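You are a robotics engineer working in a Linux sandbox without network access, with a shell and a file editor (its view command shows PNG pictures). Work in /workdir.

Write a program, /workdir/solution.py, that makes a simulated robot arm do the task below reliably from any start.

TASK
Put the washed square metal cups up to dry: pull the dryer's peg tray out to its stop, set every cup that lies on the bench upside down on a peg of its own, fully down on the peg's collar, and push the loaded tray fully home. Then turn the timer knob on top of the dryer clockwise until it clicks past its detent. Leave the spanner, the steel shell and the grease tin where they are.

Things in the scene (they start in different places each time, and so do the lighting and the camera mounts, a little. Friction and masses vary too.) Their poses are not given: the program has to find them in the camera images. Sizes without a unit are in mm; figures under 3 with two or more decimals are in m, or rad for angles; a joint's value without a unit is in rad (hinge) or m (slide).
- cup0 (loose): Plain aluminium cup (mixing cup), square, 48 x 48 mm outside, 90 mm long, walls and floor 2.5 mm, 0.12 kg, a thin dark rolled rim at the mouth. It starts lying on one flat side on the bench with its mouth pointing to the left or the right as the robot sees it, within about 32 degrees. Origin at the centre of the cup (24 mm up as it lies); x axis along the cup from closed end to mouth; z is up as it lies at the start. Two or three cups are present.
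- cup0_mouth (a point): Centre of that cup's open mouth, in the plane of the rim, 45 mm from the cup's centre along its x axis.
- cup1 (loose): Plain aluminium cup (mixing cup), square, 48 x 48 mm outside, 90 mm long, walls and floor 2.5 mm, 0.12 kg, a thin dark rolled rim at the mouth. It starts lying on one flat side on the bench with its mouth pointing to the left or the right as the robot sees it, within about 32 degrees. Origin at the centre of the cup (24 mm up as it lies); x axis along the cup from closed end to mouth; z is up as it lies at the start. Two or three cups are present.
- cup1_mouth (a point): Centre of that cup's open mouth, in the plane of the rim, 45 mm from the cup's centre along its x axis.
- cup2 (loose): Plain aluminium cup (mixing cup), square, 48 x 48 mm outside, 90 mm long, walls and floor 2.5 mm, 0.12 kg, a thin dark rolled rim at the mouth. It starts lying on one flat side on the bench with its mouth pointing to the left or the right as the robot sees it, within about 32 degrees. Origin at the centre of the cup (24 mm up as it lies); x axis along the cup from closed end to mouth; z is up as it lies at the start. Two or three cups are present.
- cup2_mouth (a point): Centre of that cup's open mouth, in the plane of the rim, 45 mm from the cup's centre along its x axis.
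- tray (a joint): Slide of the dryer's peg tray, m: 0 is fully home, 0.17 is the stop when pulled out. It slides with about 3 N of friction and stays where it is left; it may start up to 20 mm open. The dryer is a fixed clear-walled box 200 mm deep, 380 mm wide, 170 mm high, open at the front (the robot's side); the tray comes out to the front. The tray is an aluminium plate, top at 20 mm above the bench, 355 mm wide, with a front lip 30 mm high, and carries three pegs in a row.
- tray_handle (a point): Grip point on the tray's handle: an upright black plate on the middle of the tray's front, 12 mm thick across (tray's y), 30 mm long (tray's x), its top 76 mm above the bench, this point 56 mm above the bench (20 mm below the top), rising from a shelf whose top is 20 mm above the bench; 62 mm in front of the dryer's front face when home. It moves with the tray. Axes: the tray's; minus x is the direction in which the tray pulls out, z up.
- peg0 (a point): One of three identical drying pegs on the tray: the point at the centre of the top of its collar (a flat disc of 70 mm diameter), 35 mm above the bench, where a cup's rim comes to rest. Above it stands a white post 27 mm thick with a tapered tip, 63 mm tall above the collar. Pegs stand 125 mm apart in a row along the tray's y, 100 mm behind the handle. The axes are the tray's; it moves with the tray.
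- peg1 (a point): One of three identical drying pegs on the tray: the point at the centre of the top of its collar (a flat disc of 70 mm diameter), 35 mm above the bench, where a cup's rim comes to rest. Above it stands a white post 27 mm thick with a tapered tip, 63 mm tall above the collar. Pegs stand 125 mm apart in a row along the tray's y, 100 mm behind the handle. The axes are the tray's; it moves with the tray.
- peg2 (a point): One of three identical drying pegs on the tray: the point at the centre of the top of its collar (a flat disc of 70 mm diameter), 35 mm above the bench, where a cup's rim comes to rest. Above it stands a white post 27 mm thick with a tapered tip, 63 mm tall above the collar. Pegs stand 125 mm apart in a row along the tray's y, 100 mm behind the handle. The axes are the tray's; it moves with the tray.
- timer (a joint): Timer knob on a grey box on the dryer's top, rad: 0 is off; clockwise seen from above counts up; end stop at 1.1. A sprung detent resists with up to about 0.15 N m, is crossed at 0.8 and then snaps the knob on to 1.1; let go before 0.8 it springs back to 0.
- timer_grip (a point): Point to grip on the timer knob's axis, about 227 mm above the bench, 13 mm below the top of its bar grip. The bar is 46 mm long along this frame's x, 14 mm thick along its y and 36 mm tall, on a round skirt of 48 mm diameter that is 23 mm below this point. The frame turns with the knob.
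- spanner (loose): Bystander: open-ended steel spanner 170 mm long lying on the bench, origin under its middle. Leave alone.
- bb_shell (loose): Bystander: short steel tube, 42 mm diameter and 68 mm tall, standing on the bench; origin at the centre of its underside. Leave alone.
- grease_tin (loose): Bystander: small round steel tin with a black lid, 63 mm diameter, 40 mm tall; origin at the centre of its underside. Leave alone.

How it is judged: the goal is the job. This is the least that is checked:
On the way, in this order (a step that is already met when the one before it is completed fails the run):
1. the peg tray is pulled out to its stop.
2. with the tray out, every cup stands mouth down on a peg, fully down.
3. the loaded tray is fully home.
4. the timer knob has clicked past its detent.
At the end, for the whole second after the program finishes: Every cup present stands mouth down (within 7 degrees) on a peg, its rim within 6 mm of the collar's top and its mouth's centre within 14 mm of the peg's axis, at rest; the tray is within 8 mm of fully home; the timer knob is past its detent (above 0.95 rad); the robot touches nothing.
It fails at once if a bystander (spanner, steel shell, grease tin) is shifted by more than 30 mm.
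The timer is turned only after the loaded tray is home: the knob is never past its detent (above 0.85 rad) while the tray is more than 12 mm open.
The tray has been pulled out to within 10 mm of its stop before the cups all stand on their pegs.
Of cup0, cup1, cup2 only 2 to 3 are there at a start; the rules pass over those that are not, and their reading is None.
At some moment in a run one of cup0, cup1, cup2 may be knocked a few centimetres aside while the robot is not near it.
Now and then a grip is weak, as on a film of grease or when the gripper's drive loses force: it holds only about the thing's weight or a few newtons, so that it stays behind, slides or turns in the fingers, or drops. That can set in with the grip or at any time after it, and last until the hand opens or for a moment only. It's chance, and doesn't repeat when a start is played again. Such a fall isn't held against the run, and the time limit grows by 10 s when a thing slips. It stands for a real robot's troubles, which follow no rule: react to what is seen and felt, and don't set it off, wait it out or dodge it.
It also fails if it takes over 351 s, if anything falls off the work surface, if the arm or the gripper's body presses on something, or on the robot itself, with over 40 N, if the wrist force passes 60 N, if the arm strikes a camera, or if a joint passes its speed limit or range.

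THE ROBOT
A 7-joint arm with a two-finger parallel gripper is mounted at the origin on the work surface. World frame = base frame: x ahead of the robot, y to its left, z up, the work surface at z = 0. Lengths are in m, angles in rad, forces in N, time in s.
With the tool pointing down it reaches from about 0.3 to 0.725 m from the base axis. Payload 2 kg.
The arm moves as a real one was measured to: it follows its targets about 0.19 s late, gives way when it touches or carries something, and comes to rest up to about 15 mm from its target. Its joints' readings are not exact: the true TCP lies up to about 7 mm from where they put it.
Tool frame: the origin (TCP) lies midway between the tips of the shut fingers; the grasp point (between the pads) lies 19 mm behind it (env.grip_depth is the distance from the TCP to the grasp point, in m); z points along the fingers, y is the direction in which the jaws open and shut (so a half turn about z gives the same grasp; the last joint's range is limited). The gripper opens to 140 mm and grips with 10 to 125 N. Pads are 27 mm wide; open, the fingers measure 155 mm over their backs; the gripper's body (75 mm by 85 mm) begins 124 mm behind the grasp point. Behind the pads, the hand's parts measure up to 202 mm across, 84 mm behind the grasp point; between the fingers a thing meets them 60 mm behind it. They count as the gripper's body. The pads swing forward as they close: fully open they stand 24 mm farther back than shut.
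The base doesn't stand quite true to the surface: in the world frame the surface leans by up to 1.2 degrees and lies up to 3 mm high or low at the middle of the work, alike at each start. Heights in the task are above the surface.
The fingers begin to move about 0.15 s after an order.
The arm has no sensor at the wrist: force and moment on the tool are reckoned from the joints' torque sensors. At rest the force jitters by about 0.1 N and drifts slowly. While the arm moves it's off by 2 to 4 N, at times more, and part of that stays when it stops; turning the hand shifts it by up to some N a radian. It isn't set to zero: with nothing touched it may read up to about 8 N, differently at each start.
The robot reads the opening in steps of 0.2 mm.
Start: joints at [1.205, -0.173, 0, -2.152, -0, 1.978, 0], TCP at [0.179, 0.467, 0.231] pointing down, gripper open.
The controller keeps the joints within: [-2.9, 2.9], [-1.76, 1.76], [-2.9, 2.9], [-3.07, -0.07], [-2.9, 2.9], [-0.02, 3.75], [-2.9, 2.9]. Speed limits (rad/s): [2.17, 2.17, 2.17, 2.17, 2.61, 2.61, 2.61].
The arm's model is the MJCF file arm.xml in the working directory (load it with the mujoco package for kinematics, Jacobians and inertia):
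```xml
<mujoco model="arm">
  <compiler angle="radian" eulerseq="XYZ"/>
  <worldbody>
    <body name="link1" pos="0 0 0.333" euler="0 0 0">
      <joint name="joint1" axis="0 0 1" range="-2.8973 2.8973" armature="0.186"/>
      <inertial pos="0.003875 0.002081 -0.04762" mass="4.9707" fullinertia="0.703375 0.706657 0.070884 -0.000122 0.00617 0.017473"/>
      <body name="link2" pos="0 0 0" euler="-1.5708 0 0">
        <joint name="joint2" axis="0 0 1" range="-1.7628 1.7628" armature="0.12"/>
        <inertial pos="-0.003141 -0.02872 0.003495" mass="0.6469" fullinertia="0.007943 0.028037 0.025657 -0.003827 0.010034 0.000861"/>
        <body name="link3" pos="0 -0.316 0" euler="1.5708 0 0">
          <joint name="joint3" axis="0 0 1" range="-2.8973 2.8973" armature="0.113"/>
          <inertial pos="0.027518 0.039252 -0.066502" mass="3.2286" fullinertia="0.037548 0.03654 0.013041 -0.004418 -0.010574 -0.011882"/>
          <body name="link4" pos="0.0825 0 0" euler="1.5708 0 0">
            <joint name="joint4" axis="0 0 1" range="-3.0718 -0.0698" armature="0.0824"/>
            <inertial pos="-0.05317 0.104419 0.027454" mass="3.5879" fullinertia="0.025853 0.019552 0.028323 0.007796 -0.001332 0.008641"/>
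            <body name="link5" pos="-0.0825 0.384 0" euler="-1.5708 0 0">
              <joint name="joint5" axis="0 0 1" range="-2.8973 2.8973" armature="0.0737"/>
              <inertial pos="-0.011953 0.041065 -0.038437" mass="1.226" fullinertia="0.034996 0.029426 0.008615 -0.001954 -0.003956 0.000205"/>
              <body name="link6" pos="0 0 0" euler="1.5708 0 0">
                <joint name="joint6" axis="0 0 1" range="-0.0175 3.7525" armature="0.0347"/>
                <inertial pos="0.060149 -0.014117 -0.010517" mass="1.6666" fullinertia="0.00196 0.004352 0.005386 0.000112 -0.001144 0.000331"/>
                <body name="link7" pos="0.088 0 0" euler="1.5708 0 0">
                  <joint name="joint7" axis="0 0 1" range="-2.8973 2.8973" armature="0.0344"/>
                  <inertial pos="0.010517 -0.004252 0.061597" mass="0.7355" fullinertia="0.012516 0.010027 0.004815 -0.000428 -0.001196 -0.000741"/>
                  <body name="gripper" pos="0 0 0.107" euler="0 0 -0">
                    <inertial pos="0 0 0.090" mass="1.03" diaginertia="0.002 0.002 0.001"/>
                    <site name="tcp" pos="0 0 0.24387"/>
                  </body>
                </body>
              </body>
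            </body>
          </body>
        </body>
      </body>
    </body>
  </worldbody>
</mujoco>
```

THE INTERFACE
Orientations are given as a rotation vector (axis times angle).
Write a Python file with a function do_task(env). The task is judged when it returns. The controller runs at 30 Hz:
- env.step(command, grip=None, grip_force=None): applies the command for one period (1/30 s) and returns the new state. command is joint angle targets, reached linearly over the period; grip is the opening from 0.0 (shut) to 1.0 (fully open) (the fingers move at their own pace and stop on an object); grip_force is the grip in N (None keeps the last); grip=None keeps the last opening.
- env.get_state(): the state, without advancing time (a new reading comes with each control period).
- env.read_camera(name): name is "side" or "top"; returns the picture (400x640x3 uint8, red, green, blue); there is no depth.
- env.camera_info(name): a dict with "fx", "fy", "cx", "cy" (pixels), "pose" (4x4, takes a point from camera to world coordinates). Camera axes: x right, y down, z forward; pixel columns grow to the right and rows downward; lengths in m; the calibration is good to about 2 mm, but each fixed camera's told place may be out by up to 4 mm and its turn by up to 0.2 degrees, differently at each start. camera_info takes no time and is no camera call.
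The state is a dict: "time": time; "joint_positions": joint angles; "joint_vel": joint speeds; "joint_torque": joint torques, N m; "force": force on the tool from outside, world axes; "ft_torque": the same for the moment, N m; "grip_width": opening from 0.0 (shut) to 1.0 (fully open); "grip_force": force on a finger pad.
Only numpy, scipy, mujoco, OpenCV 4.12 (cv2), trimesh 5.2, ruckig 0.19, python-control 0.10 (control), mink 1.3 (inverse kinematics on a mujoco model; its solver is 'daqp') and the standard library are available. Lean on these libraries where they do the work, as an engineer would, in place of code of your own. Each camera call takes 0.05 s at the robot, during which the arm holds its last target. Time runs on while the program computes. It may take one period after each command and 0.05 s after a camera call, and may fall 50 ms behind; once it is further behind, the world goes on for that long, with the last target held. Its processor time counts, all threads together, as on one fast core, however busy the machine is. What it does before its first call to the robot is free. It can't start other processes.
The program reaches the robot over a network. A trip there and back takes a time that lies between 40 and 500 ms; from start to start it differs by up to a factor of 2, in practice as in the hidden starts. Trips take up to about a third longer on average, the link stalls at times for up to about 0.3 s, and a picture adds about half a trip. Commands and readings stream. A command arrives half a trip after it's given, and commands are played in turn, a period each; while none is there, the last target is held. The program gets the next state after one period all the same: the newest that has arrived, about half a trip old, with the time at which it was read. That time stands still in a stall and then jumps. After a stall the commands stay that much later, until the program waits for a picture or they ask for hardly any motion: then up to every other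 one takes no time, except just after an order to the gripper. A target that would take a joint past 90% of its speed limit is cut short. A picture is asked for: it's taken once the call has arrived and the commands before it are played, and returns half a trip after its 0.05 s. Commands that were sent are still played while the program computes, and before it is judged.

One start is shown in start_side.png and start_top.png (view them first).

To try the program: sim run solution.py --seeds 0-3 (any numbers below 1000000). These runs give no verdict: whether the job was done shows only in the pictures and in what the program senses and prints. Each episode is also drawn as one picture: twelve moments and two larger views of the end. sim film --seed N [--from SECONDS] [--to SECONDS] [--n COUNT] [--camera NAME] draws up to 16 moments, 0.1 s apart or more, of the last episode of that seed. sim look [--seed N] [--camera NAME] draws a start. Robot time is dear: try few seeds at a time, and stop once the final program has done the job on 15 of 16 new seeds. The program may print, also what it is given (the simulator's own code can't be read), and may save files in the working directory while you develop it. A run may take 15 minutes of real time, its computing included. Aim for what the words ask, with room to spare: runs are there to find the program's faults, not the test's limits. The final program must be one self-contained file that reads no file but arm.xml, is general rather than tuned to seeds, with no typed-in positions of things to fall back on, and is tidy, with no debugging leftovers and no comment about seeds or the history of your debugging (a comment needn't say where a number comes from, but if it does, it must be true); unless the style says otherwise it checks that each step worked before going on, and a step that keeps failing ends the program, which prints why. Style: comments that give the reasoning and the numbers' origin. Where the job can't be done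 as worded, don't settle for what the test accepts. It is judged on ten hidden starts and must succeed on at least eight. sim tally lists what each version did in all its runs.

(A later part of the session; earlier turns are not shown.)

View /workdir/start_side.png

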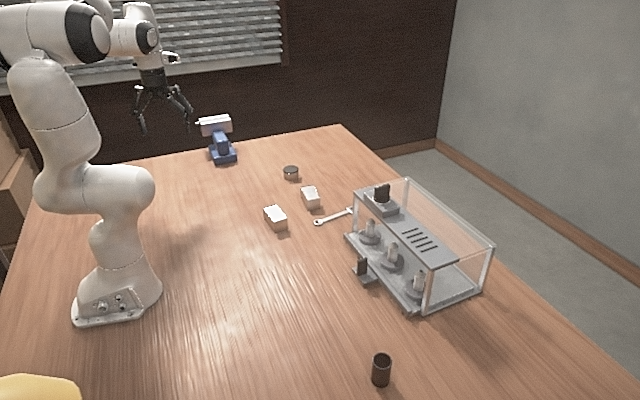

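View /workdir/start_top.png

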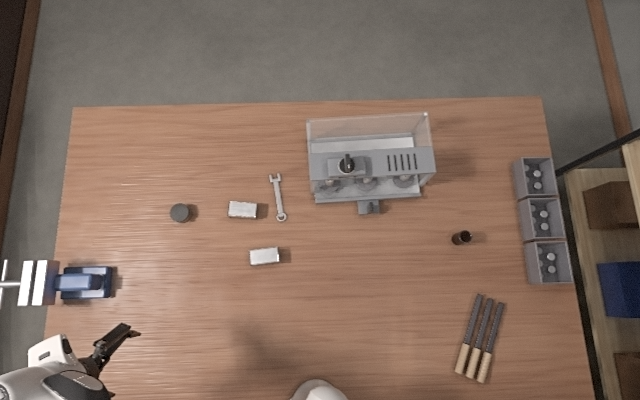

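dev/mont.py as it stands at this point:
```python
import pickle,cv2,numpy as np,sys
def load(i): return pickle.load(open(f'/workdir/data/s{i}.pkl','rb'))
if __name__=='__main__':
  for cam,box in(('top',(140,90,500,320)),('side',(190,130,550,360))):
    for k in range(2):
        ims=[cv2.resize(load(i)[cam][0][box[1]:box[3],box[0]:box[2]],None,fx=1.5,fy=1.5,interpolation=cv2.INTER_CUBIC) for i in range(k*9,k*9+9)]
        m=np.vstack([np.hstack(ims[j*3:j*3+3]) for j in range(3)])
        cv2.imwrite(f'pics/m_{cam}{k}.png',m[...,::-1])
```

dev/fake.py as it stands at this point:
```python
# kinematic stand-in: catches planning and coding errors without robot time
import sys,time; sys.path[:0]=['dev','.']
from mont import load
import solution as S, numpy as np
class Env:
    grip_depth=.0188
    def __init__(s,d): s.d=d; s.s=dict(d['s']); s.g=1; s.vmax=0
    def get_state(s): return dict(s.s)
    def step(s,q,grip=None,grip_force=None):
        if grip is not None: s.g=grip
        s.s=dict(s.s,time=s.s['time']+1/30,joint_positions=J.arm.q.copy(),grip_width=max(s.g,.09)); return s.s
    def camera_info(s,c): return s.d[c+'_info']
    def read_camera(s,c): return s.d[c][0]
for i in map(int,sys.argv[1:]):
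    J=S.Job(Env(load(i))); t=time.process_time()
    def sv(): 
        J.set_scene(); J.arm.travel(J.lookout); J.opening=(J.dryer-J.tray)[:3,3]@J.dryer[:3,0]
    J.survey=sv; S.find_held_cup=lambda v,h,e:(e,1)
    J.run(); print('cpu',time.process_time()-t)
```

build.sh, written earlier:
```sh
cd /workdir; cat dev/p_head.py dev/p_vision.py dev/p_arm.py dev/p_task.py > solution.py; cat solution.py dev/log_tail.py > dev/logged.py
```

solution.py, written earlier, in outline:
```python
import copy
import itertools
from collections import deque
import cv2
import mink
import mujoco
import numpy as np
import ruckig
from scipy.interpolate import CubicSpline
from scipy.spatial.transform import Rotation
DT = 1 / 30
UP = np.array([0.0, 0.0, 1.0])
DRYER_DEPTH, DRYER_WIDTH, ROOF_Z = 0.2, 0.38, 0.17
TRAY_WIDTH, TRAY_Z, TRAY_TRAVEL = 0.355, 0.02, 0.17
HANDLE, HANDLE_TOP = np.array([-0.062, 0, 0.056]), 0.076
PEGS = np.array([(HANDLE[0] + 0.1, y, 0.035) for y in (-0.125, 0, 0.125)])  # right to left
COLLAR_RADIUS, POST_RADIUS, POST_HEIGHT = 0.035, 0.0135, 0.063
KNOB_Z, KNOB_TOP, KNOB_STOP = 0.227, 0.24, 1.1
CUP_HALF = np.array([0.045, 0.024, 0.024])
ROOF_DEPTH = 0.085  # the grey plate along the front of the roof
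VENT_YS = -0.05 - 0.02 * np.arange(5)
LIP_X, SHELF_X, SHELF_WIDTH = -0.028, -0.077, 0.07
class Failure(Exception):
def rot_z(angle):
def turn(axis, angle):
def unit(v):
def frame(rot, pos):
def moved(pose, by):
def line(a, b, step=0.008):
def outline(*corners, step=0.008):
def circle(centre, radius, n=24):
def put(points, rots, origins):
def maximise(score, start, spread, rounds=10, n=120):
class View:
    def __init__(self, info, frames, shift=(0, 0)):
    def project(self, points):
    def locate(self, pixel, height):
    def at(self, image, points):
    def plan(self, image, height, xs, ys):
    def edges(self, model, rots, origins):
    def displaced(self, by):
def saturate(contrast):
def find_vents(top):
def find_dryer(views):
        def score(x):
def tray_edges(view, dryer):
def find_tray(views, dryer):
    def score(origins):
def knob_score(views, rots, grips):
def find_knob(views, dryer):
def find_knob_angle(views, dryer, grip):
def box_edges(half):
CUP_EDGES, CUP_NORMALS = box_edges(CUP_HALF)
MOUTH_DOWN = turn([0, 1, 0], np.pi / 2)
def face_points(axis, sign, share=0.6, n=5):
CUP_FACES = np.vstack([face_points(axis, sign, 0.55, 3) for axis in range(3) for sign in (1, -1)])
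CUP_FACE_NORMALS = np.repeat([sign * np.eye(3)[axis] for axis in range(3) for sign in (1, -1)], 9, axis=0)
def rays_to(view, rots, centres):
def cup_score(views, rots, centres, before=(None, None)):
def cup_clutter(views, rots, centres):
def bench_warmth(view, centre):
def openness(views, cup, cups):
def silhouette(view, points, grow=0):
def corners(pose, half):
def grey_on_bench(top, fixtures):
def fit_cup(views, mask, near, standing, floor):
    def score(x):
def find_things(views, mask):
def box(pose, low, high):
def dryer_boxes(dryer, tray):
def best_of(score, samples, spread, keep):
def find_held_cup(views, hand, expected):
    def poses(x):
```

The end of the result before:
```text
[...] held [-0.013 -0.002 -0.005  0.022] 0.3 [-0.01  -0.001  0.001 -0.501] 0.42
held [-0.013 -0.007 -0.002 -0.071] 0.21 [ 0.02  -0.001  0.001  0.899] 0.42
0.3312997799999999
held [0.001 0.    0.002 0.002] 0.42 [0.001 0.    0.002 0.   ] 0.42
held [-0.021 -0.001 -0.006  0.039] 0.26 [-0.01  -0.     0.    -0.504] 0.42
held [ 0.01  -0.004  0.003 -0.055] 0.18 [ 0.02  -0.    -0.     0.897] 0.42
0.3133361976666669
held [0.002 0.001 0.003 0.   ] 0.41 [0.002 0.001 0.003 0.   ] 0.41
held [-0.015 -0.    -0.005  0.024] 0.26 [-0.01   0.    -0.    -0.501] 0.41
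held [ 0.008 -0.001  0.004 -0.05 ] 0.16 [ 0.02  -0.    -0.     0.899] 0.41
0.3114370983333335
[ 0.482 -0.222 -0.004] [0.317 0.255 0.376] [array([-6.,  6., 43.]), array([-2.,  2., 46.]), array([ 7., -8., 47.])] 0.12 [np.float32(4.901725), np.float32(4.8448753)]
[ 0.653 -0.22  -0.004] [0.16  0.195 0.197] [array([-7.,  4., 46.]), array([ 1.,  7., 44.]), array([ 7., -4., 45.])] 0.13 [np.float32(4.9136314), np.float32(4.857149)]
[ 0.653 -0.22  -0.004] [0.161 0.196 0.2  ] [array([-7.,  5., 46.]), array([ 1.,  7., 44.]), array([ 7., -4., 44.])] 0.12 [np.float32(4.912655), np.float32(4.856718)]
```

```bash
cd /workdir; cat > dev/p_task.py <<'E'


# ---------------------------------------------------------------- the job

CAMERAS = ("top", "side")
BENCH = box(np.eye(4), (-1, -1, -0.1), (1, 1, -0.012))  # sunk, as grasps come close to it on purpose
BAR_OPENING = 0.055  # 20 mm to spare on each side of the handle or the knob
CUP_OPENINGS = (0.09, 0.07)  # 21 mm on each side of a cup, or 11 mm where room is short
HOVER = POST_HEIGHT + 0.018  # height of the mouth over the collar while it is lined up
TRIES = 4


class Setback(Exception):
    """An attempt that went wrong, after which the robot looks again and retries."""


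def tool(approach, jaws, point):
    return frame(np.column_stack([np.cross(jaws, approach), jaws, approach]), point)


def from_above(pose, rise):
    return [moved(pose, rise * UP), pose]


def cup_grasps(cup, ways):
    """Planner options for gripping a cup across two sides. Each way is (penalty, tilt, along): the
    fingers point `tilt` degrees towards the mouth and grip `along` the axis from the centre."""
    axis, centre = cup[:3, 0], cup[:3, 3]
    for jaws in (cup[:3, 1], -cup[:3, 1], cup[:3, 2], -cup[:3, 2]):
        for inward in (np.cross(axis, jaws), np.cross(jaws, axis)):
            for penalty, tilt, along in ways:
                approach = np.sin(np.radians(tilt)) * axis + np.cos(np.radians(tilt)) * inward
                if approach[2] < -0.55:
                    # 9 mm short of the axis leaves the tilted pads' corners 11 mm over the bench.
                    point = centre + along * axis - 0.009 * inward
                    yield penalty + abs(jaws[2]), from_above(tool(approach, jaws, point), 0.075)


# A 45 degree tilt shares the cup's quarter turn evenly between picking and placing. The grip is
# just behind the centre of mass, so a cup that turns in the fingers turns mouth down.
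WAYS_TO_LOAD = [(0, 45, -0.01), (0.3, 35, -0.01), (0.8, 25, -0.01)]
WAYS_TO_SHIFT = [(abs(tilt) / 100 + 20 * abs(along), tilt, along)
                 for tilt in (0, 25, -25, 45, -45) for along in (0, 0.02, -0.02)]


class Job:
    def __init__(self, env):
        self.env = env
        self.planner = Planner(env.grip_depth)
        self.arm = Arm(env, self.planner)
        self.lookout = self.arm.q.copy()  # at the start the arm hides nothing from either camera
        self.shifts = [(0, 0), (0, 0)]
        self.dryer, self.shifts = find_dryer(self.look())
        self.seated = {}  # peg number -> pose of the cup on it
        self.empty = None  # views and place of the open tray without cups
        self.before = None  # the last views with no cup astray
        self.count = 0
        self.take_stock()
        self.knob = find_knob(self.views, self.dryer)

    def say(self, text):
        print(f"{self.arm.state['time']:5.1f} s  {text}")

    # ---- what is where

    def look(self):
        """Both cameras' views, each the mean of two pictures, since the side camera is noisy in dim light."""
        return [View(self.env.camera_info(name), [self.env.read_camera(name) for _ in range(2)], shift)
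                for name, shift in zip(CAMERAS, self.shifts)]

    def on_tray(self, point):
        return self.tray[:3, :3] @ point + self.tray[:3, 3]

    def survey(self):
        """Get out of the cameras' way and find everything afresh."""
        self.set_scene(self.arm.width())
        self.arm.travel(self.lookout)
        self.take_stock()

    def take_stock(self):
        views = self.views = self.look()
        self.tray, self.opening = find_tray(views, self.dryer)
        if self.empty and self.opening > TRAY_TRAVEL - 0.04:
            empty = [view.displaced(self.tray[:3, 3] - self.empty[1]) for view in self.empty[0]]
            fits = [find_seated_cup(views, self.on_tray(peg), empty) for peg in PEGS]
            print("seated", [round(f[1], 2) for f in fits])
            self.seated = {k: cup for k, (cup, value) in enumerate(fits) if value > 0.15}
        self.fixtures = dryer_boxes(self.dryer, self.tray) + [self.peg_box(k) for k in range(len(PEGS))]
        self.grey = grey_on_bench(views[0], self.fixtures)
        self.cups, self.others = find_things(views, self.grey)
        self.on_bench = len(self.cups)
        known = self.cups + list(self.seated.values())
        self.count = max(self.count, len(known))
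        if len(known) == self.count:
            self.before = views
        else:
            cup, value = find_stray_cup(views, self.before, known)
            print("stray", None if cup is None else cup.round(3), value)
            if value > 0.15:
                self.cups.append(cup)

    def peg_box(self, k):
        # A seated cup, at any yaw, stays within the collar.
        r, h = (COLLAR_RADIUS, 2 * CUP_HALF[0]) if k in self.seated else (POST_RADIUS, POST_HEIGHT)
        return box(self.tray, PEGS[k] - (r, r, 0), PEGS[k] + (r, r, h))

    def set_scene(self, opening, held=None, without=()):
        """Give the planner the obstacles, leaving out the things that are about to be touched."""
        housing, plate, shelf = dryer_boxes(self.dryer, self.tray)
        knob = frame(self.dryer[:3, :3], self.knob)
        things = {"tray": [plate, shelf, box(self.tray, HANDLE - (0.015, 0.006, 0.036), HANDLE + (0.015, 0.006, 0.02))]
                          + [self.peg_box(k) for k in range(len(PEGS))],
                  "knob": [box(knob, (-0.024, -0.024, -0.03), (0.024, 0.024, KNOB_TOP - KNOB_Z))]}
        things.update({j: [(cup, CUP_HALF)] for j, cup in enumerate(self.cups)})
        boxes = [BENCH, housing, box(knob, (-0.03, -0.055, -0.06), (0.03, 0.055, -0.028))]  # the timer's box
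        # What else is grey and stout is taken to be as big as the tin.
        boxes += [box(frame(np.eye(3), spot * [1, 1, 0]), (-0.03, -0.03, 0), (0.03, 0.03, 0.04)) for spot in self.others]
        boxes += [part for name, parts in things.items() if name not in without for part in parts]
        self.planner.set_scene(boxes, opening, held)

    # ---- gripping and letting go

    def take(self, plan, opening, thickness):
        """Come down on a thing with open jaws and grip it."""
        arm = self.arm
        (above, pose, *_), q = plan
        self.set_scene(max(opening, arm.width()))
        arm.order_grip(opening)
        arm.travel(q)
        arm.settle(0.004)
        # While the arm moves, the force reading wanders by up to 4 N.
        if arm.move(pose, 0.06, stop=arm.pushed(UP, 7), trimming=True):
            arm.relax()
            if arm.pose()[2, 3] > pose[2, 3] + 0.012:
                arm.move(above)
                raise Setback("the fingers came down on something")
            arm.move(moved(arm.target(), 0.008 * UP), trimming=True)
        arm.settle(0.002, patience=1)
        if abs(arm.grip(0) - thickness) > 0.005:
            width = arm.width()
            self.let_go(opening, above[:3, 3] - pose[:3, 3])
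            raise Setback(f"the jaws closed to {1000 * width:.0f} mm instead of {1000 * thickness:.0f} mm")

    def let_go(self, opening, retreat):
        self.arm.relax()
        self.arm.grip(opening)
        self.arm.move(moved(self.arm.target(), retreat))

    def bar_grasps(self, point):
        """(penalty, pose) for gripping a bar that lies along the dryer's x. Leaning the hand towards
        the robot keeps it away from the dryer, if the arm can manage it."""
        rot = self.dryer[:3, :3]
        return [(0.2 * k, tool(rot @ [np.sin(lean), 0, -np.cos(lean)], side * rot[:, 1], point))
                for k, lean in enumerate((0.17, 0.08, 0, 0.3)) for side in (1, -1)]

    def attempt(self, what, action, done, tries=TRIES):
        """Repeat an action, looking afresh after each go, until the look shows that it worked."""
        for _ in range(tries):
            try:
                action()
            except Setback as setback:
                self.say(f"{what}: {setback}")
                self.survey()
                continue
            self.survey()
            if done():
                self.say(f"{what}: done")
                return
            self.say(f"{what}: not done yet")
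        raise Failure(f"{what}: no success in {tries} tries")

    # ---- the tray

    def slide_tray(self, goal):
        """Draw the tray by its handle until it is felt to meet the end of its travel."""
        arm, inward = self.arm, self.dryer[:3, 0]
        way = inward if goal == 0 else -inward
        travel = (self.opening - goal) * inward
        self.set_scene(BAR_OPENING, without=["tray"])
        # The target runs 35 mm past the end: the arm gives about 2 mm for each newton.
        plan = self.planner.choose(arm.q, [(penalty, from_above(pose, 0.06) + [moved(pose, travel + 0.035 * way)])
                                           for penalty, pose in self.bar_grasps(self.on_tray(HANDLE + 0.002 * UP))])
        if plan is None:
            raise Failure("the tray's handle is out of reach")
        self.take(plan, BAR_OPENING, 0.012)
        start, beyond = arm.pose()[:3, 3], plan[0][2]
        # Sliding takes about 3 N, and the reading wanders by 4 N.
        jammed, at_end = arm.pushed(-way, 16), arm.pushed(-way, 9)

        def lost():
            return arm.width() < 0.006

        if not arm.move(moved(beyond, -0.04 * way), 0.08, stop=lambda: jammed() or lost()):
            arm.move(beyond, 0.03, stop=lambda: at_end() or lost())
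        arm.wait(0.3)
        slipped, felt = lost(), at_end()
        print("tray end", felt, arm.force(), (arm.pose()[:3, 3] - start - travel) @ way)
        self.tray = moved(self.tray, inward * ((arm.pose()[:3, 3] - start) @ inward))
        self.let_go(BAR_OPENING, 0.1 * UP)
        if slipped:
            raise Setback("the handle slipped from the fingers")

    def tray_to(self, goal, what):
        # The cameras give the opening to about 3 mm.
        self.attempt(what, lambda: self.slide_tray(goal), lambda: abs(self.opening - goal) < 0.005)

    # ---- the cups

    def over_peg(self, k, held, swing, height):
        """Hand pose that holds the cup mouth down over peg k, the hand leaning to the left, or by
        `swing` towards the robot. From there it hides neither cup nor peg from the cameras."""
        heading = MOUTH_DOWN @ held[:3, :3].T @ UP
        right = -self.tray[:3, 1]
        yaw = np.arctan2(right[1], right[0]) - np.arctan2(heading[1], heading[0]) + swing
        cup = frame(rot_z(yaw) @ MOUTH_DOWN, self.on_tray(PEGS[k] + (CUP_HALF[0] + height) * UP))
        return cup @ np.linalg.inv(held)

    def choose_peg(self, held, j):
        """(peg, swing, joints over it) with room for the hand all the way down, or None. The pegs
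        are filled from the right, so that the hand leans over empty ones."""
        self.set_scene(CUP_OPENINGS[0], without=[j])
        for k in sorted(set(range(len(PEGS))) - set(self.seated)):
            for swing in (0, 0.3, 0.6, 0.9):
                poses = [self.over_peg(k, held, swing, height) for height in (HOVER + 0.02, 0)]
                plan = self.planner.choose(self.arm.q, [(0, poses)])
                if plan and self.planner.gap(self.planner.straight(plan[1], poses[1])[-1]) > 0.008:
                    return k, swing, plan[1]
        return None

    def choose_grasp(self, j, cup, ways):
        """(plan, opening) for gripping cup j, or None."""
        for opening in CUP_OPENINGS:
            self.set_scene(opening, without=[j])
            plan = self.planner.choose(self.arm.q, cup_grasps(cup, ways))
            if plan:
                return plan, opening
        return None

    def handle_a_cup(self):
        """Load the nearest cup that can go straight to a peg. Failing that (it stands, has fallen on
        the tray, hides its mouth or lies awkwardly), lay one out on the bench for the next round."""
        order = sorted(range(len(self.cups)), key=lambda j: np.linalg.norm(self.cups[j][:2, 3]))
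        strays = order and len(self.cups) > self.on_bench
        for j in [] if strays else order:
            cup = self.cups[j]
            evidence = openness(self.views, cup, self.cups)
            if abs(cup[2, 0]) > 0.5 or abs(evidence) < 0.08:
                continue
            if evidence < 0:
                cup = cup @ frame(rot_z(np.pi), 0)
            grasp = self.choose_grasp(j, cup, WAYS_TO_LOAD)
            if grasp and self.choose_peg(np.linalg.inv(grasp[0][0][1]) @ cup, j):
                print("load", cup[:3, 3].round(3), round(evidence, 2))
                return self.load(j, self.pick(cup, *grasp))
        for j in sorted(order, key=lambda j: j < self.on_bench):
            grasp = self.choose_grasp(j, self.cups[j], WAYS_TO_SHIFT)
            if grasp:
                self.say("laying a cup out on the bench")
                return self.lay_down(j, self.pick(self.cups[j], *grasp))
        raise Failure("there is no room or reach to grip a cup" if self.cups else "a cup is lost from sight")

    def pick(self, cup, plan, opening):
        """Grip and lift a cup; returns its pose in the hand's frame."""
        self.take(plan, opening, 2 * CUP_HALF[1])
        hand = self.arm.pose()
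        self.arm.move(moved(self.arm.target(), 0.075 * UP))
        self.check_hold()
        # Closing has squared the cup to the pads and centred it between them.
        return np.linalg.inv(frame(plan[0][1][:3, :3], hand[:3, 3])) @ cup * [[1] * 4, [1, 1, 1, 0], [1] * 4, [1] * 4]

    def check_hold(self):
        if self.arm.width() < 2 * CUP_HALF[1] - 0.008:
            self.arm.grip(CUP_OPENINGS[1])
            self.arm.move(moved(self.arm.target(), 0.04 * UP))
            raise Setback("the cup slipped from the fingers")

    def load(self, j, held):
        arm = self.arm
        choice = self.choose_peg(held, j)
        if choice:
            k, swing, q = choice
            self.set_scene(2 * CUP_HALF[1], held, without=[j])
            arm.travel(q)
            for _ in range(2):
                held, height = self.line_up(j, k, swing, held)
                if height is None:
                    break
                if self.lower(height):
                    self.seated[k] = arm.pose() @ held
                    del self.cups[j]
                    return self.let_go(CUP_OPENINGS[0] - 0.01, 0.05 * (UP - arm.target()[:3, 2]))
                self.say("the cup caught on the peg")
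        self.lay_down(j, held)
        raise Setback("the cup could not be put on, and is back on the bench")

    def line_up(self, j, k, swing, held):
        """Steer the cup over peg k by the cameras. They see cup and peg together, so the errors of
        the joints and of the camera mounts cancel. Returns the cup's pose in the hand and the
        mouth's height over the collar, the latter None if the cup can't be lined up."""
        arm = self.arm
        for _ in range(5):
            arm.settle(0.002, patience=1.5)
            self.check_hold()
            views = self.look()
            hand = arm.pose()
            cup, value = find_held_cup(views, hand, hand @ held)
            self.check_hold()
            if value < 0.2:
                break
            held = np.linalg.inv(hand) @ cup
            miss = cup[:3, 3] + CUP_HALF[0] * cup[:3, 0] - self.on_tray(PEGS[k])
            print("miss", miss.round(4), np.degrees(np.arccos(-cup[2, 0])).round(1))
            # The post leaves 8 mm of play each way.
            if np.linalg.norm(miss[:2]) < 0.0035 and -cup[2, 0] > np.cos(np.radians(3)):
                return held, miss[2]
            above, down = (self.over_peg(k, held, swing, height) for height in (HOVER, 0))
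            self.set_scene(CUP_OPENINGS[0], without=[j])
            if not self.planner.choose(arm.q, [(0, [above, down])]):
                break
            arm.move(above, 0.08, trimming=True)
        return held, None

    def lower(self, height):
        """Lower the cup until it is felt to land. True if that is on the collar; if not, back up."""
        arm = self.arm
        above = arm.target()
        collar = arm.pose()[2, 3] - height
        arm.move(moved(above, -(height + 0.018) * UP), 0.045, stop=arm.pushed(UP, 6), trimming=True)
        arm.wait(0.2)
        print("left", arm.pose()[2, 3] - collar, arm.force(), arm.width())
        if arm.pose()[2, 3] < collar + 0.012:
            return True
        arm.relax()
        arm.move(above, 0.08)
        return False

    def free_spots(self, j):
        """(penalty, place) of the roomiest spots on the bench at a comfortable reach."""
        top = self.views[0]
        taken = self.grey & ~silhouette(top, corners(self.cups[j], CUP_HALF), grow=2)
        for fixture in self.fixtures:
            taken |= silhouette(top, corners(*fixture))
        step = 0.01
        xs, ys = np.arange(0.1, 0.8, step), np.arange(-0.3, 0.6, step)
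        free = top.plan(cv2.dilate(taken.astype(np.uint8), np.ones((3, 3))), CUP_HALF[2], xs, ys) == 0
        room = step * cv2.distanceTransform(free.astype(np.uint8), cv2.DIST_L2, 5)
        spots = [(10 * max(0, 0.1 - room[a, b]) + 2 * abs(np.hypot(xs[a], ys[b]) - 0.47)
                  + np.hypot(*(self.arm.pose()[:2, 3] - (xs[a], ys[b]))), (xs[a], ys[b]))
                 for a, b in np.argwhere(room > 0.065) if a % 2 == b % 2 == 0]
        return sorted(spots)[:12]

    def lay_down(self, j, held):
        """Put the cup on a free spot, lying across the robot's view as cups do at the start."""
        arm = self.arm
        # The face that the fingers point at goes down, and an end only if no side will do.
        faces = np.vstack([np.eye(3), -np.eye(3)])
        down = faces[np.argmax(faces @ held[2, :3] * np.tile([0.5, 1, 1], 2))]
        across = np.eye(3)[0 if down[0] == 0 else 1]
        rest = np.array([np.cross(across, -down), across, -down])
        height = abs(down) @ CUP_HALF
        options = [(penalty, from_above(frame(rot_z(yaw) @ rest, (*spot, height)) @ np.linalg.inv(held), 0.06))
                   for penalty, spot in self.free_spots(j) for yaw in (0, np.pi)]
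        self.set_scene(2 * CUP_HALF[1], held, without=[j])
        plan = self.planner.choose(arm.q, options)
        if plan is None:
            raise Failure("there is nowhere to put the cup down")
        arm.travel(plan[1])
        arm.settle(0.004, patience=1)
        self.check_hold()
        arm.move(moved(plan[0][1], -0.025 * UP), 0.05, stop=arm.pushed(UP, 6), trimming=True)
        self.cups[j] = arm.pose() @ held
        self.let_go(CUP_OPENINGS[0], 0.09 * UP)

    def load_cups(self):
        while len(self.seated) < self.count:
            loaded = len(self.seated)
            self.attempt(f"cup {loaded + 1} of {self.count}", self.load_next, lambda: len(self.seated) > loaded, tries=6)

    def load_next(self):
        if self.opening < TRAY_TRAVEL - 0.007:
            self.tray_to(TRAY_TRAVEL, "pulling the tray out again")
        self.handle_a_cup()

    # ---- the timer

    def knob_angle(self):
        return find_knob_angle(self.views, self.dryer, self.knob)

    def turn_knob(self):
        arm = self.arm
        # 8 mm above the grip point, the fingertips stay 12 mm over the skirt.
        point = self.on_knob = np.array([*self.knob[:2], self.dryer[2, 3] + KNOB_Z + 0.008])
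        self.set_scene(BAR_OPENING, without=["knob"])
        options = []
        for penalty, pose in self.bar_grasps(point):
            turned = frame(rot_z(-KNOB_STOP) @ pose[:3, :3], point)
            options.append((penalty, from_above(pose, 0.05) + from_above(turned, 0.055)[::-1]))
        plan = self.planner.choose(arm.q, options)
        if plan is None:
            raise Failure("the timer knob is out of reach")
        self.take(plan, BAR_OPENING, 0.014)
        arm.move(plan[0][2])
        arm.wait(0.3)
        self.let_go(BAR_OPENING, 0.05 * UP)

    def run(self):
        if self.count == 0:
            raise Failure("no cup is to be seen")
        self.say(f"{self.count} cups found")
        self.tray_to(TRAY_TRAVEL, "pulling the tray out")
        self.empty = self.views, self.tray[:3, 3]
        self.load_cups()
        self.tray_to(0, "pushing the tray home")
        # Let go, the knob rests only at 0 or at its stop.
        self.attempt("turning the timer", self.turn_knob, lambda: self.knob_angle() > KNOB_STOP / 2)
        print(self.opening, self.knob_angle())


def do_task(env):
    try:
        Job(env).run()
    except Failure as failure:
        print("Stopped:", failure)
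E
sh dev/build.sh
cat > dev/fake.py <<'E'
# kinematic stand-in: catches planning and coding errors without robot time
import sys,time,io,contextlib,traceback; sys.path[:0]=['dev','.']
from mont import load
import solution as S, numpy as np
class Env:
    grip_depth=.0188
    def __init__(s,d): s.d=d; s.s=dict(d['s']); s.g=1; s.w=0; s.vmax=0
    def get_state(s): return dict(s.s)
    def step(s,q,grip=None,grip_force=None):
        if grip is not None: s.g=grip
        s.vmax=max(s.vmax,abs(J.arm.q-s.s['joint_positions']).max()*30)
        s.s=dict(s.s,time=s.s['time']+1/30,joint_positions=J.arm.q.copy(),grip_width=max(s.g,s.w)); return s.s
    def camera_info(s,c): return s.d[c+'_info']
    def read_camera(s,c): return s.d[c][0]
S.find_held_cup=lambda v,h,e:(e,1); S.find_knob_angle=lambda *a:1.1
rng=np.random.default_rng(int(sys.argv[2]) if len(sys.argv)>2 else 0); mode=sys.argv[1]
for i in range(20):
    e=Env(load(i)); out=io.StringIO(); t=time.process_time()
    with contextlib.redirect_stdout(out):
      J=S.Job(e); ev=[np.sign(S.openness(J.views,c,J.cups)) for c in J.cups]; S.openness=lambda *a:1
      if mode!='plain':
        for c in J.cups:
            c[:3,:3]=S.rot_z(np.pi/2+np.pi*rng.integers(2)+rng.uniform(-.6,.6) if mode=='yaw' else rng.uniform(0,6.3))
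            if mode=='any' and rng.random()<.3: c[:3,:3]=c[:3,:3]@S.MOUTH_DOWN; c[2,3]=.045
        J.cups[rng.integers(len(J.cups))][:2,3]+=S.rot_z(rng.uniform(0,6.3))[:2,0]*.04
      def sv(): J.on_bench=len(J.cups); J.opening=float(np.clip((J.dryer-J.tray)[:3,3]@J.dryer[:3,0],0,.17)); J.tray=S.moved(J.dryer,-J.opening*J.dryer[:3,0]); J.fixtures=S.dryer_boxes(J.dryer,J.tray)
      J.take_stock=sv; tk=J.take; tl=[]
      def take(p,o,th):
        e.w=th/.14; tk(p,o,th); tl.append((round(np.degrees(np.arccos(-p[0][1][2,2]))),round(o*1e3)))
      J.take=take; err=''
      try: J.run()
      except Exception as x: err=traceback.format_exc()[-700:]
    print(i,round(e.s['time']),round(time.process_time()-t,1),round(e.vmax,2),tl,out.getvalue().count('laying'),err)
E
OMP_NUM_THREADS=1 python dev/fake.py yaw 0 > /tmp/a & OMP_NUM_THREADS=1 python dev/fake.py any 1 >/tmp/b; wait; cat /tmp/a /tmp/b
```

```text
0 104 1.5 1.46 [(10, 55), (45, 90), (45, 90), (35, 90), (10, 55), (10, 55)] 0 
1 87 1.3 1.44 [(10, 55), (45, 90), (45, 90), (10, 55), (10, 55)] 0 
2 86 1.3 1.44 [(10, 55), (45, 90), (35, 90), (10, 55), (10, 55)] 0 
3 85 1.3 1.44 [(10, 55), (45, 90), (45, 90), (10, 55), (10, 55)] 0 
4 104 1.5 1.44 [(10, 55), (45, 90), (45, 90), (45, 90), (10, 55), (10, 55)] 0 
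5 105 1.5 1.44 [(10, 55), (45, 90), (45, 90), (45, 90), (10, 55), (10, 55)] 0 
6 106 1.5 1.44 [(10, 55), (45, 90), (45, 90), (25, 90), (10, 55), (10, 55)] 0 
7 103 1.6 1.44 [(10, 55), (45, 90), (45, 90), (45, 90), (10, 55), (10, 55)] 0 
8 106 1.4 1.44 [(10, 55), (45, 90), (45, 90), (45, 90), (10, 55), (10, 55)] 0 
9 103 1.2 1.44 [(10, 55), (45, 90), (45, 90), (45, 90), (10, 55), (10, 55)] 0 
10 105 1.3 1.44 [(10, 55), (45, 90), (35, 90), (25, 90), (10, 55), (10, 55)] 0 
11 105 1.4 1.44 [(10, 55), (45, 90), (45, 90), (35, 90), (10, 55), (10, 55)] 0 
12 86 1.2 1.44 [(10, 55), (45, 90), (45, 90), (10, 55), (10, 55)] 0 
13 103 1.4 1.44 [(10, 55), (45, 90), (45, 90), (45, 90), (10, 55), (10, 55)] 0 
14 106 1.6 1.44 [(10, 55), (45, 90), (45, 90), (35, 90), (10, 55), (10, 55)] 0 
15 105 1.5 1.44 [(10, 55), (45, 90), (45, 90), (25, 90), (10, 55), (10, 55)] 0 
16 104 1.5 1.44 [(10, 55), (45, 90), (45, 90), (35, 90), (10, 55), (10, 55)] 0 
17 104 1.4 1.44 [(10, 55), (45, 90), (45, 90), (45, 90), (10, 55), (10, 55)] 0 
18 104 1.5 1.44 [(10, 55), (45, 90), (45, 90), (45, 90), (10, 55), (10, 55)] 0 
19 85 1.2 1.44 [(10, 55), (45, 90), (45, 90), (10, 55), (10, 55)] 0 
0 104 1.5 1.47 [(10, 55), (45, 90), (45, 90), (35, 90), (10, 55), (10, 55)] 0 
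1 140 2.8 1.45 [(10, 55), (45, 90), (45, 90), (0, 90), (0, 90), (0, 90), (0, 90), (0, 90), (0, 90)] 7 Traceback (most recent call last):
  File "/workdir/dev/fake.py", line 31, in <module>
    try: J.run()
         ~~~~~^^
  File "/workdir/solution.py", line 1231, in run
    self.load_cups()
    ~~~~~~~~~~~~~~^^
  File "/workdir/solution.py", line 1196, in load_cups
    self.attempt(f"cup {loaded + 1} of {self.count}", self.load_next, lambda: len(self.seated) > loaded, tries=6)
    ~~~~~~~~~~~~^^^^^^^^^^^^^^^^^^^^^^^^^^^^^^^^^^^^^^^^^^^^^^^^^^^^^^^^^^^^^^^^^^^^^^^^^^^^^^^^^^^^^^^^^^^^^^^^^
  File "/workdir/solution.py", line 989, in attempt
    raise Failure(f"{what}: no success in {tries} tries")
solution.Failure: cup 2 of 2: no success in 6 tries

2 124 2.5 1.45 [(10, 55), (45, 90), (45, 90), (0, 90), (0, 90), (0, 90), (0, 90), (0, 90)] 6 Traceback (most recent call last):
  File "/workdir/dev/fake.py", line 31, in <module>
    try: J.run()
         ~~~~~^^
  File "/workdir/solution.py", line 1231, in run
    self.load_cups()
    ~~~~~~~~~~~~~~^^
  File "/workdir/solution.py", line 1196, in load_cups
    self.attempt(f"cup {loaded + 1} of {self.count}", self.load_next, lambda: len(self.seated) > loaded, tries=6)
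    ~~~~~~~~~~~~^^^^^^^^^^^^^^^^^^^^^^^^^^^^^^^^^^^^^^^^^^^^^^^^^^^^^^^^^^^^^^^^^^^^^^^^^^^^^^^^^^^^^^^^^^^^^^^^^
  File "/workdir/solution.py", line 989, in attempt
    raise Failure(f"{what}: no success in {tries} tries")
solution.Failure: cup 2 of 2: no success in 6 tries

3 85 1.2 1.44 [(10, 55), (45, 90), (45, 90), (10, 55), (10, 55)] 0 
4 143 2.7 1.45 [(10, 55), (45, 90), (45, 90), (45, 90), (0, 90), (0, 90), (0, 90), (0, 90), (0, 90)] 6 Traceback (most recent call last):
  File "/workdir/dev/fake.py", line 31, in <module>
    try: J.run()
         ~~~~~^^
  File "/workdir/solution.py", line 1231, in run
    self.load_cups()
    ~~~~~~~~~~~~~~^^
  File "/workdir/solution.py", line 1196, in load_cups
    self.attempt(f"cup {loaded + 1} of {self.count}", self.load_next, lambda: len(self.seated) > loaded, tries=6)
    ~~~~~~~~~~~~^^^^^^^^^^^^^^^^^^^^^^^^^^^^^^^^^^^^^^^^^^^^^^^^^^^^^^^^^^^^^^^^^^^^^^^^^^^^^^^^^^^^^^^^^^^^^^^^^
  File "/workdir/solution.py", line 989, in attempt
    raise Failure(f"{what}: no success in {tries} tries")
solution.Failure: cup 3 of 3: no success in 6 tries

5 103 1.5 1.44 [(10, 55), (45, 90), (25, 90), (35, 90), (10, 55), (10, 55)] 0 
6 105 1.5 1.5 [(10, 55), (45, 90), (35, 90), (45, 90), (10, 55), (10, 55)] 0 
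7 124 2.5 1.44 [(10, 55), (45, 90), (45, 90), (0, 90), (0, 90), (0, 90), (0, 90), (0, 90)] 6 Traceback (most recent call last):
  File "/workdir/dev/fake.py", line 31, in <module>
    try: J.run()
         ~~~~~^^
  File "/workdir/solution.py", line 1231, in run
    self.load_cups()
    ~~~~~~~~~~~~~~^^
  File "/workdir/solution.py", line 1196, in load_cups
    self.attempt(f"cup {loaded + 1} of {self.count}", self.load_next, lambda: len(self.seated) > loaded, tries=6)
    ~~~~~~~~~~~~^^^^^^^^^^^^^^^^^^^^^^^^^^^^^^^^^^^^^^^^^^^^^^^^^^^^^^^^^^^^^^^^^^^^^^^^^^^^^^^^^^^^^^^^^^^^^^^^^
  File "/workdir/solution.py", line 989, in attempt
    raise Failure(f"{what}: no success in {tries} tries")
solution.Failure: cup 2 of 3: no success in 6 tries

8 144 2.8 1.44 [(10, 55), (45, 90), (45, 90), (45, 90), (0, 90), (0, 90), (0, 90), (0, 90), (0, 90)] 6 Traceback (most recent call last):
  File "/workdir/dev/fake.py", line 31, in <module>
    try: J.run()
         ~~~~~^^
  File "/workdir/solution.py", line 1231, in run
    self.load_cups()
    ~~~~~~~~~~~~~~^^
  File "/workdir/solution.py", line 1196, in load_cups
    self.attempt(f"cup {loaded + 1} of {self.count}", self.load_next, lambda: len(self.seated) > loaded, tries=6)
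    ~~~~~~~~~~~~^^^^^^^^^^^^^^^^^^^^^^^^^^^^^^^^^^^^^^^^^^^^^^^^^^^^^^^^^^^^^^^^^^^^^^^^^^^^^^^^^^^^^^^^^^^^^^^^^
  File "/workdir/solution.py", line 989, in attempt
    raise Failure(f"{what}: no success in {tries} tries")
solution.Failure: cup 3 of 3: no success in 6 tries

9 142 2.6 1.45 [(10, 55), (45, 90), (45, 90), (45, 90), (0, 90), (0, 90), (0, 90), (0, 90), (0, 90)] 6 Traceback (most recent call last):
  File "/workdir/dev/fake.py", line 31, in <module>
    try: J.run()
         ~~~~~^^
  File "/workdir/solution.py", line 1231, in run
    self.load_cups()
    ~~~~~~~~~~~~~~^^
  File "/workdir/solution.py", line 1196, in load_cups
    self.attempt(f"cup {loaded + 1} of {self.count}", self.load_next, lambda: len(self.seated) > loaded, tries=6)
    ~~~~~~~~~~~~^^^^^^^^^^^^^^^^^^^^^^^^^^^^^^^^^^^^^^^^^^^^^^^^^^^^^^^^^^^^^^^^^^^^^^^^^^^^^^^^^^^^^^^^^^^^^^^^^
  File "/workdir/solution.py", line 989, in attempt
    raise Failure(f"{what}: no success in {tries} tries")
solution.Failure: cup 3 of 3: no success in 6 tries

10 143 2.3 1.44 [(10, 55), (45, 90), (35, 90), (45, 90), (0, 90), (0, 90), (0, 90), (0, 90), (0, 90)] 6 Traceback (most recent call last):
  File "/workdir/dev/fake.py", line 31, in <module>
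    try: J.run()
         ~~~~~^^
  File "/workdir/solution.py", line 1231, in run
    self.load_cups()
    ~~~~~~~~~~~~~~^^
  File "/workdir/solution.py", line 1196, in load_cups
    self.attempt(f"cup {loaded + 1} of {self.count}", self.load_next, lambda: len(self.seated) > loaded, tries=6)
    ~~~~~~~~~~~~^^^^^^^^^^^^^^^^^^^^^^^^^^^^^^^^^^^^^^^^^^^^^^^^^^^^^^^^^^^^^^^^^^^^^^^^^^^^^^^^^^^^^^^^^^^^^^^^^
  File "/workdir/solution.py", line 989, in attempt
    raise Failure(f"{what}: no success in {tries} tries")
solution.Failure: cup 3 of 3: no success in 6 tries

11 104 1.5 1.44 [(10, 55), (45, 90), (45, 90), (45, 90), (10, 55), (10, 55)] 0 
12 106 2.5 1.44 [(10, 55), (45, 90), (0, 90), (0, 90), (0, 90), (0, 90), (0, 90)] 6 Traceback (most recent call last):
  File "/workdir/dev/fake.py", line 31, in <module>
    try: J.run()
         ~~~~~^^
  File "/workdir/solution.py", line 1231, in run
    self.load_cups()
    ~~~~~~~~~~~~~~^^
  File "/workdir/solution.py", line 1196, in load_cups
    self.attempt(f"cup {loaded + 1} of {self.count}", self.load_next, lambda: len(self.seated) > loaded, tries=6)
    ~~~~~~~~~~~~^^^^^^^^^^^^^^^^^^^^^^^^^^^^^^^^^^^^^^^^^^^^^^^^^^^^^^^^^^^^^^^^^^^^^^^^^^^^^^^^^^^^^^^^^^^^^^^^^
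  File "/workdir/solution.py", line 989, in attempt
    raise Failure(f"{what}: no success in {tries} tries")
solution.Failure: cup 1 of 2: no success in 6 tries

13 123 2.0 1.44 [(10, 55), (35, 90), (45, 90), (0, 90), (0, 90), (0, 90), (0, 90), (0, 90)] 6 Traceback (most recent call last):
  File "/workdir/dev/fake.py", line 31, in <module>
    try: J.run()
         ~~~~~^^
  File "/workdir/solution.py", line 1231, in run
    self.load_cups()
    ~~~~~~~~~~~~~~^^
  File "/workdir/solution.py", line 1196, in load_cups
    self.attempt(f"cup {loaded + 1} of {self.count}", self.load_next, lambda: len(self.seated) > loaded, tries=6)
    ~~~~~~~~~~~~^^^^^^^^^^^^^^^^^^^^^^^^^^^^^^^^^^^^^^^^^^^^^^^^^^^^^^^^^^^^^^^^^^^^^^^^^^^^^^^^^^^^^^^^^^^^^^^^^
  File "/workdir/solution.py", line 989, in attempt
    raise Failure(f"{what}: no success in {tries} tries")
solution.Failure: cup 2 of 3: no success in 6 tries

14 61 0.9 1.46 [(10, 55), (45, 90), (45, 90)] 1  File "/workdir/solution.py", line 1201, in load_next
    self.handle_a_cup()
    ~~~~~~~~~~~~~~~~~^^
  File "/workdir/solution.py", line 1078, in handle_a_cup
    return self.lay_down(j, self.pick(self.cups[j], *grasp))
                            ~~~~~~~~~^^^^^^^^^^^^^^^^^^^^^^
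  File "/workdir/solution.py", line 1083, in pick
    self.take(plan, opening, 2 * CUP_HALF[1])
    ~~~~~~~~~^^^^^^^^^^^^^^^^^^^^^^^^^^^^^^^^
  File "/workdir/dev/fake.py", line 29, in take
    e.w=th/.14; tk(p,o,th); tl.append((round(np.degrees(np.arccos(-p[0][1][2,2]))),round(o*1e3)))
                                       ~~~~~^^^^^^^^^^^^^^^^^^^^^^^^^^^^^^^^^^^^^^
ValueError: cannot convert float NaN to integer

15 143 2.2 1.46 [(10, 55), (45, 90), (45, 90), (45, 90), (0, 90), (0, 90), (0, 90), (0, 90), (0, 90)] 6 Traceback (most recent call last):
  File "/workdir/dev/fake.py", line 31, in <module>
    try: J.run()
         ~~~~~^^
  File "/workdir/solution.py", line 1231, in run
    self.load_cups()
    ~~~~~~~~~~~~~~^^
  File "/workdir/solution.py", line 1196, in load_cups
    self.attempt(f"cup {loaded + 1} of {self.count}", self.load_next, lambda: len(self.seated) > loaded, tries=6)
    ~~~~~~~~~~~~^^^^^^^^^^^^^^^^^^^^^^^^^^^^^^^^^^^^^^^^^^^^^^^^^^^^^^^^^^^^^^^^^^^^^^^^^^^^^^^^^^^^^^^^^^^^^^^^^
  File "/workdir/solution.py", line 989, in attempt
    raise Failure(f"{what}: no success in {tries} tries")
solution.Failure: cup 3 of 3: no success in 6 tries

16 142 2.6 1.44 [(10, 55), (45, 90), (35, 90), (45, 90), (0, 90), (0, 90), (0, 90), (0, 90), (0, 90)] 6 Traceback (most recent call last):
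  File "/workdir/dev/fake.py", line 31, in <module>
    try: J.run()
         ~~~~~^^
  File "/workdir/solution.py", line 1231, in run
    self.load_cups()
    ~~~~~~~~~~~~~~^^
  File "/workdir/solution.py", line 1196, in load_cups
    self.attempt(f"cup {loaded + 1} of {self.count}", self.load_next, lambda: len(self.seated) > loaded, tries=6)
    ~~~~~~~~~~~~^^^^^^^^^^^^^^^^^^^^^^^^^^^^^^^^^^^^^^^^^^^^^^^^^^^^^^^^^^^^^^^^^^^^^^^^^^^^^^^^^^^^^^^^^^^^^^^^^
  File "/workdir/solution.py", line 989, in attempt
    raise Failure(f"{what}: no success in {tries} tries")
solution.Failure: cup 3 of 3: no success in 6 tries

17 141 2.3 1.45 [(10, 55), (45, 90), (45, 90), (0, 90), (0, 90), (0, 90), (0, 90), (0, 90), (0, 90)] 6 Traceback (most recent call last):
  File "/workdir/dev/fake.py", line 31, in <module>
    try: J.run()
         ~~~~~^^
  File "/workdir/solution.py", line 1231, in run
    self.load_cups()
    ~~~~~~~~~~~~~~^^
  File "/workdir/solution.py", line 1196, in load_cups
    self.attempt(f"cup {loaded + 1} of {self.count}", self.load_next, lambda: len(self.seated) > loaded, tries=6)
    ~~~~~~~~~~~~^^^^^^^^^^^^^^^^^^^^^^^^^^^^^^^^^^^^^^^^^^^^^^^^^^^^^^^^^^^^^^^^^^^^^^^^^^^^^^^^^^^^^^^^^^^^^^^^^
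  File "/workdir/solution.py", line 989, in attempt
    raise Failure(f"{what}: no success in {tries} tries")
solution.Failure: cup 3 of 3: no success in 6 tries

18 123 2.2 1.44 [(10, 55), (45, 90), (45, 90), (0, 90), (0, 90), (0, 90), (0, 90), (0, 90)] 6 Traceback (most recent call last):
  File "/workdir/dev/fake.py", line 31, in <module>
    try: J.run()
         ~~~~~^^
  File "/workdir/solution.py", line 1231, in run
    self.load_cups()
    ~~~~~~~~~~~~~~^^
  File "/workdir/solution.py", line 1196, in load_cups
    self.attempt(f"cup {loaded + 1} of {self.count}", self.load_next, lambda: len(self.seated) > loaded, tries=6)
    ~~~~~~~~~~~~^^^^^^^^^^^^^^^^^^^^^^^^^^^^^^^^^^^^^^^^^^^^^^^^^^^^^^^^^^^^^^^^^^^^^^^^^^^^^^^^^^^^^^^^^^^^^^^^^
  File "/workdir/solution.py", line 989, in attempt
    raise Failure(f"{what}: no success in {tries} tries")
solution.Failure: cup 2 of 3: no success in 6 tries

19 86 0.9 1.44 [(10, 55), (45, 90), (45, 90), (10, 55), (10, 55)] 0 
/workdir/dev/fake.py:29: RuntimeWarning: invalid value encountered in arccos
  e.w=th/.14; tk(p,o,th); tl.append((round(np.degrees(np.arccos(-p[0][1][2,2]))),round(o*1e3)))
```

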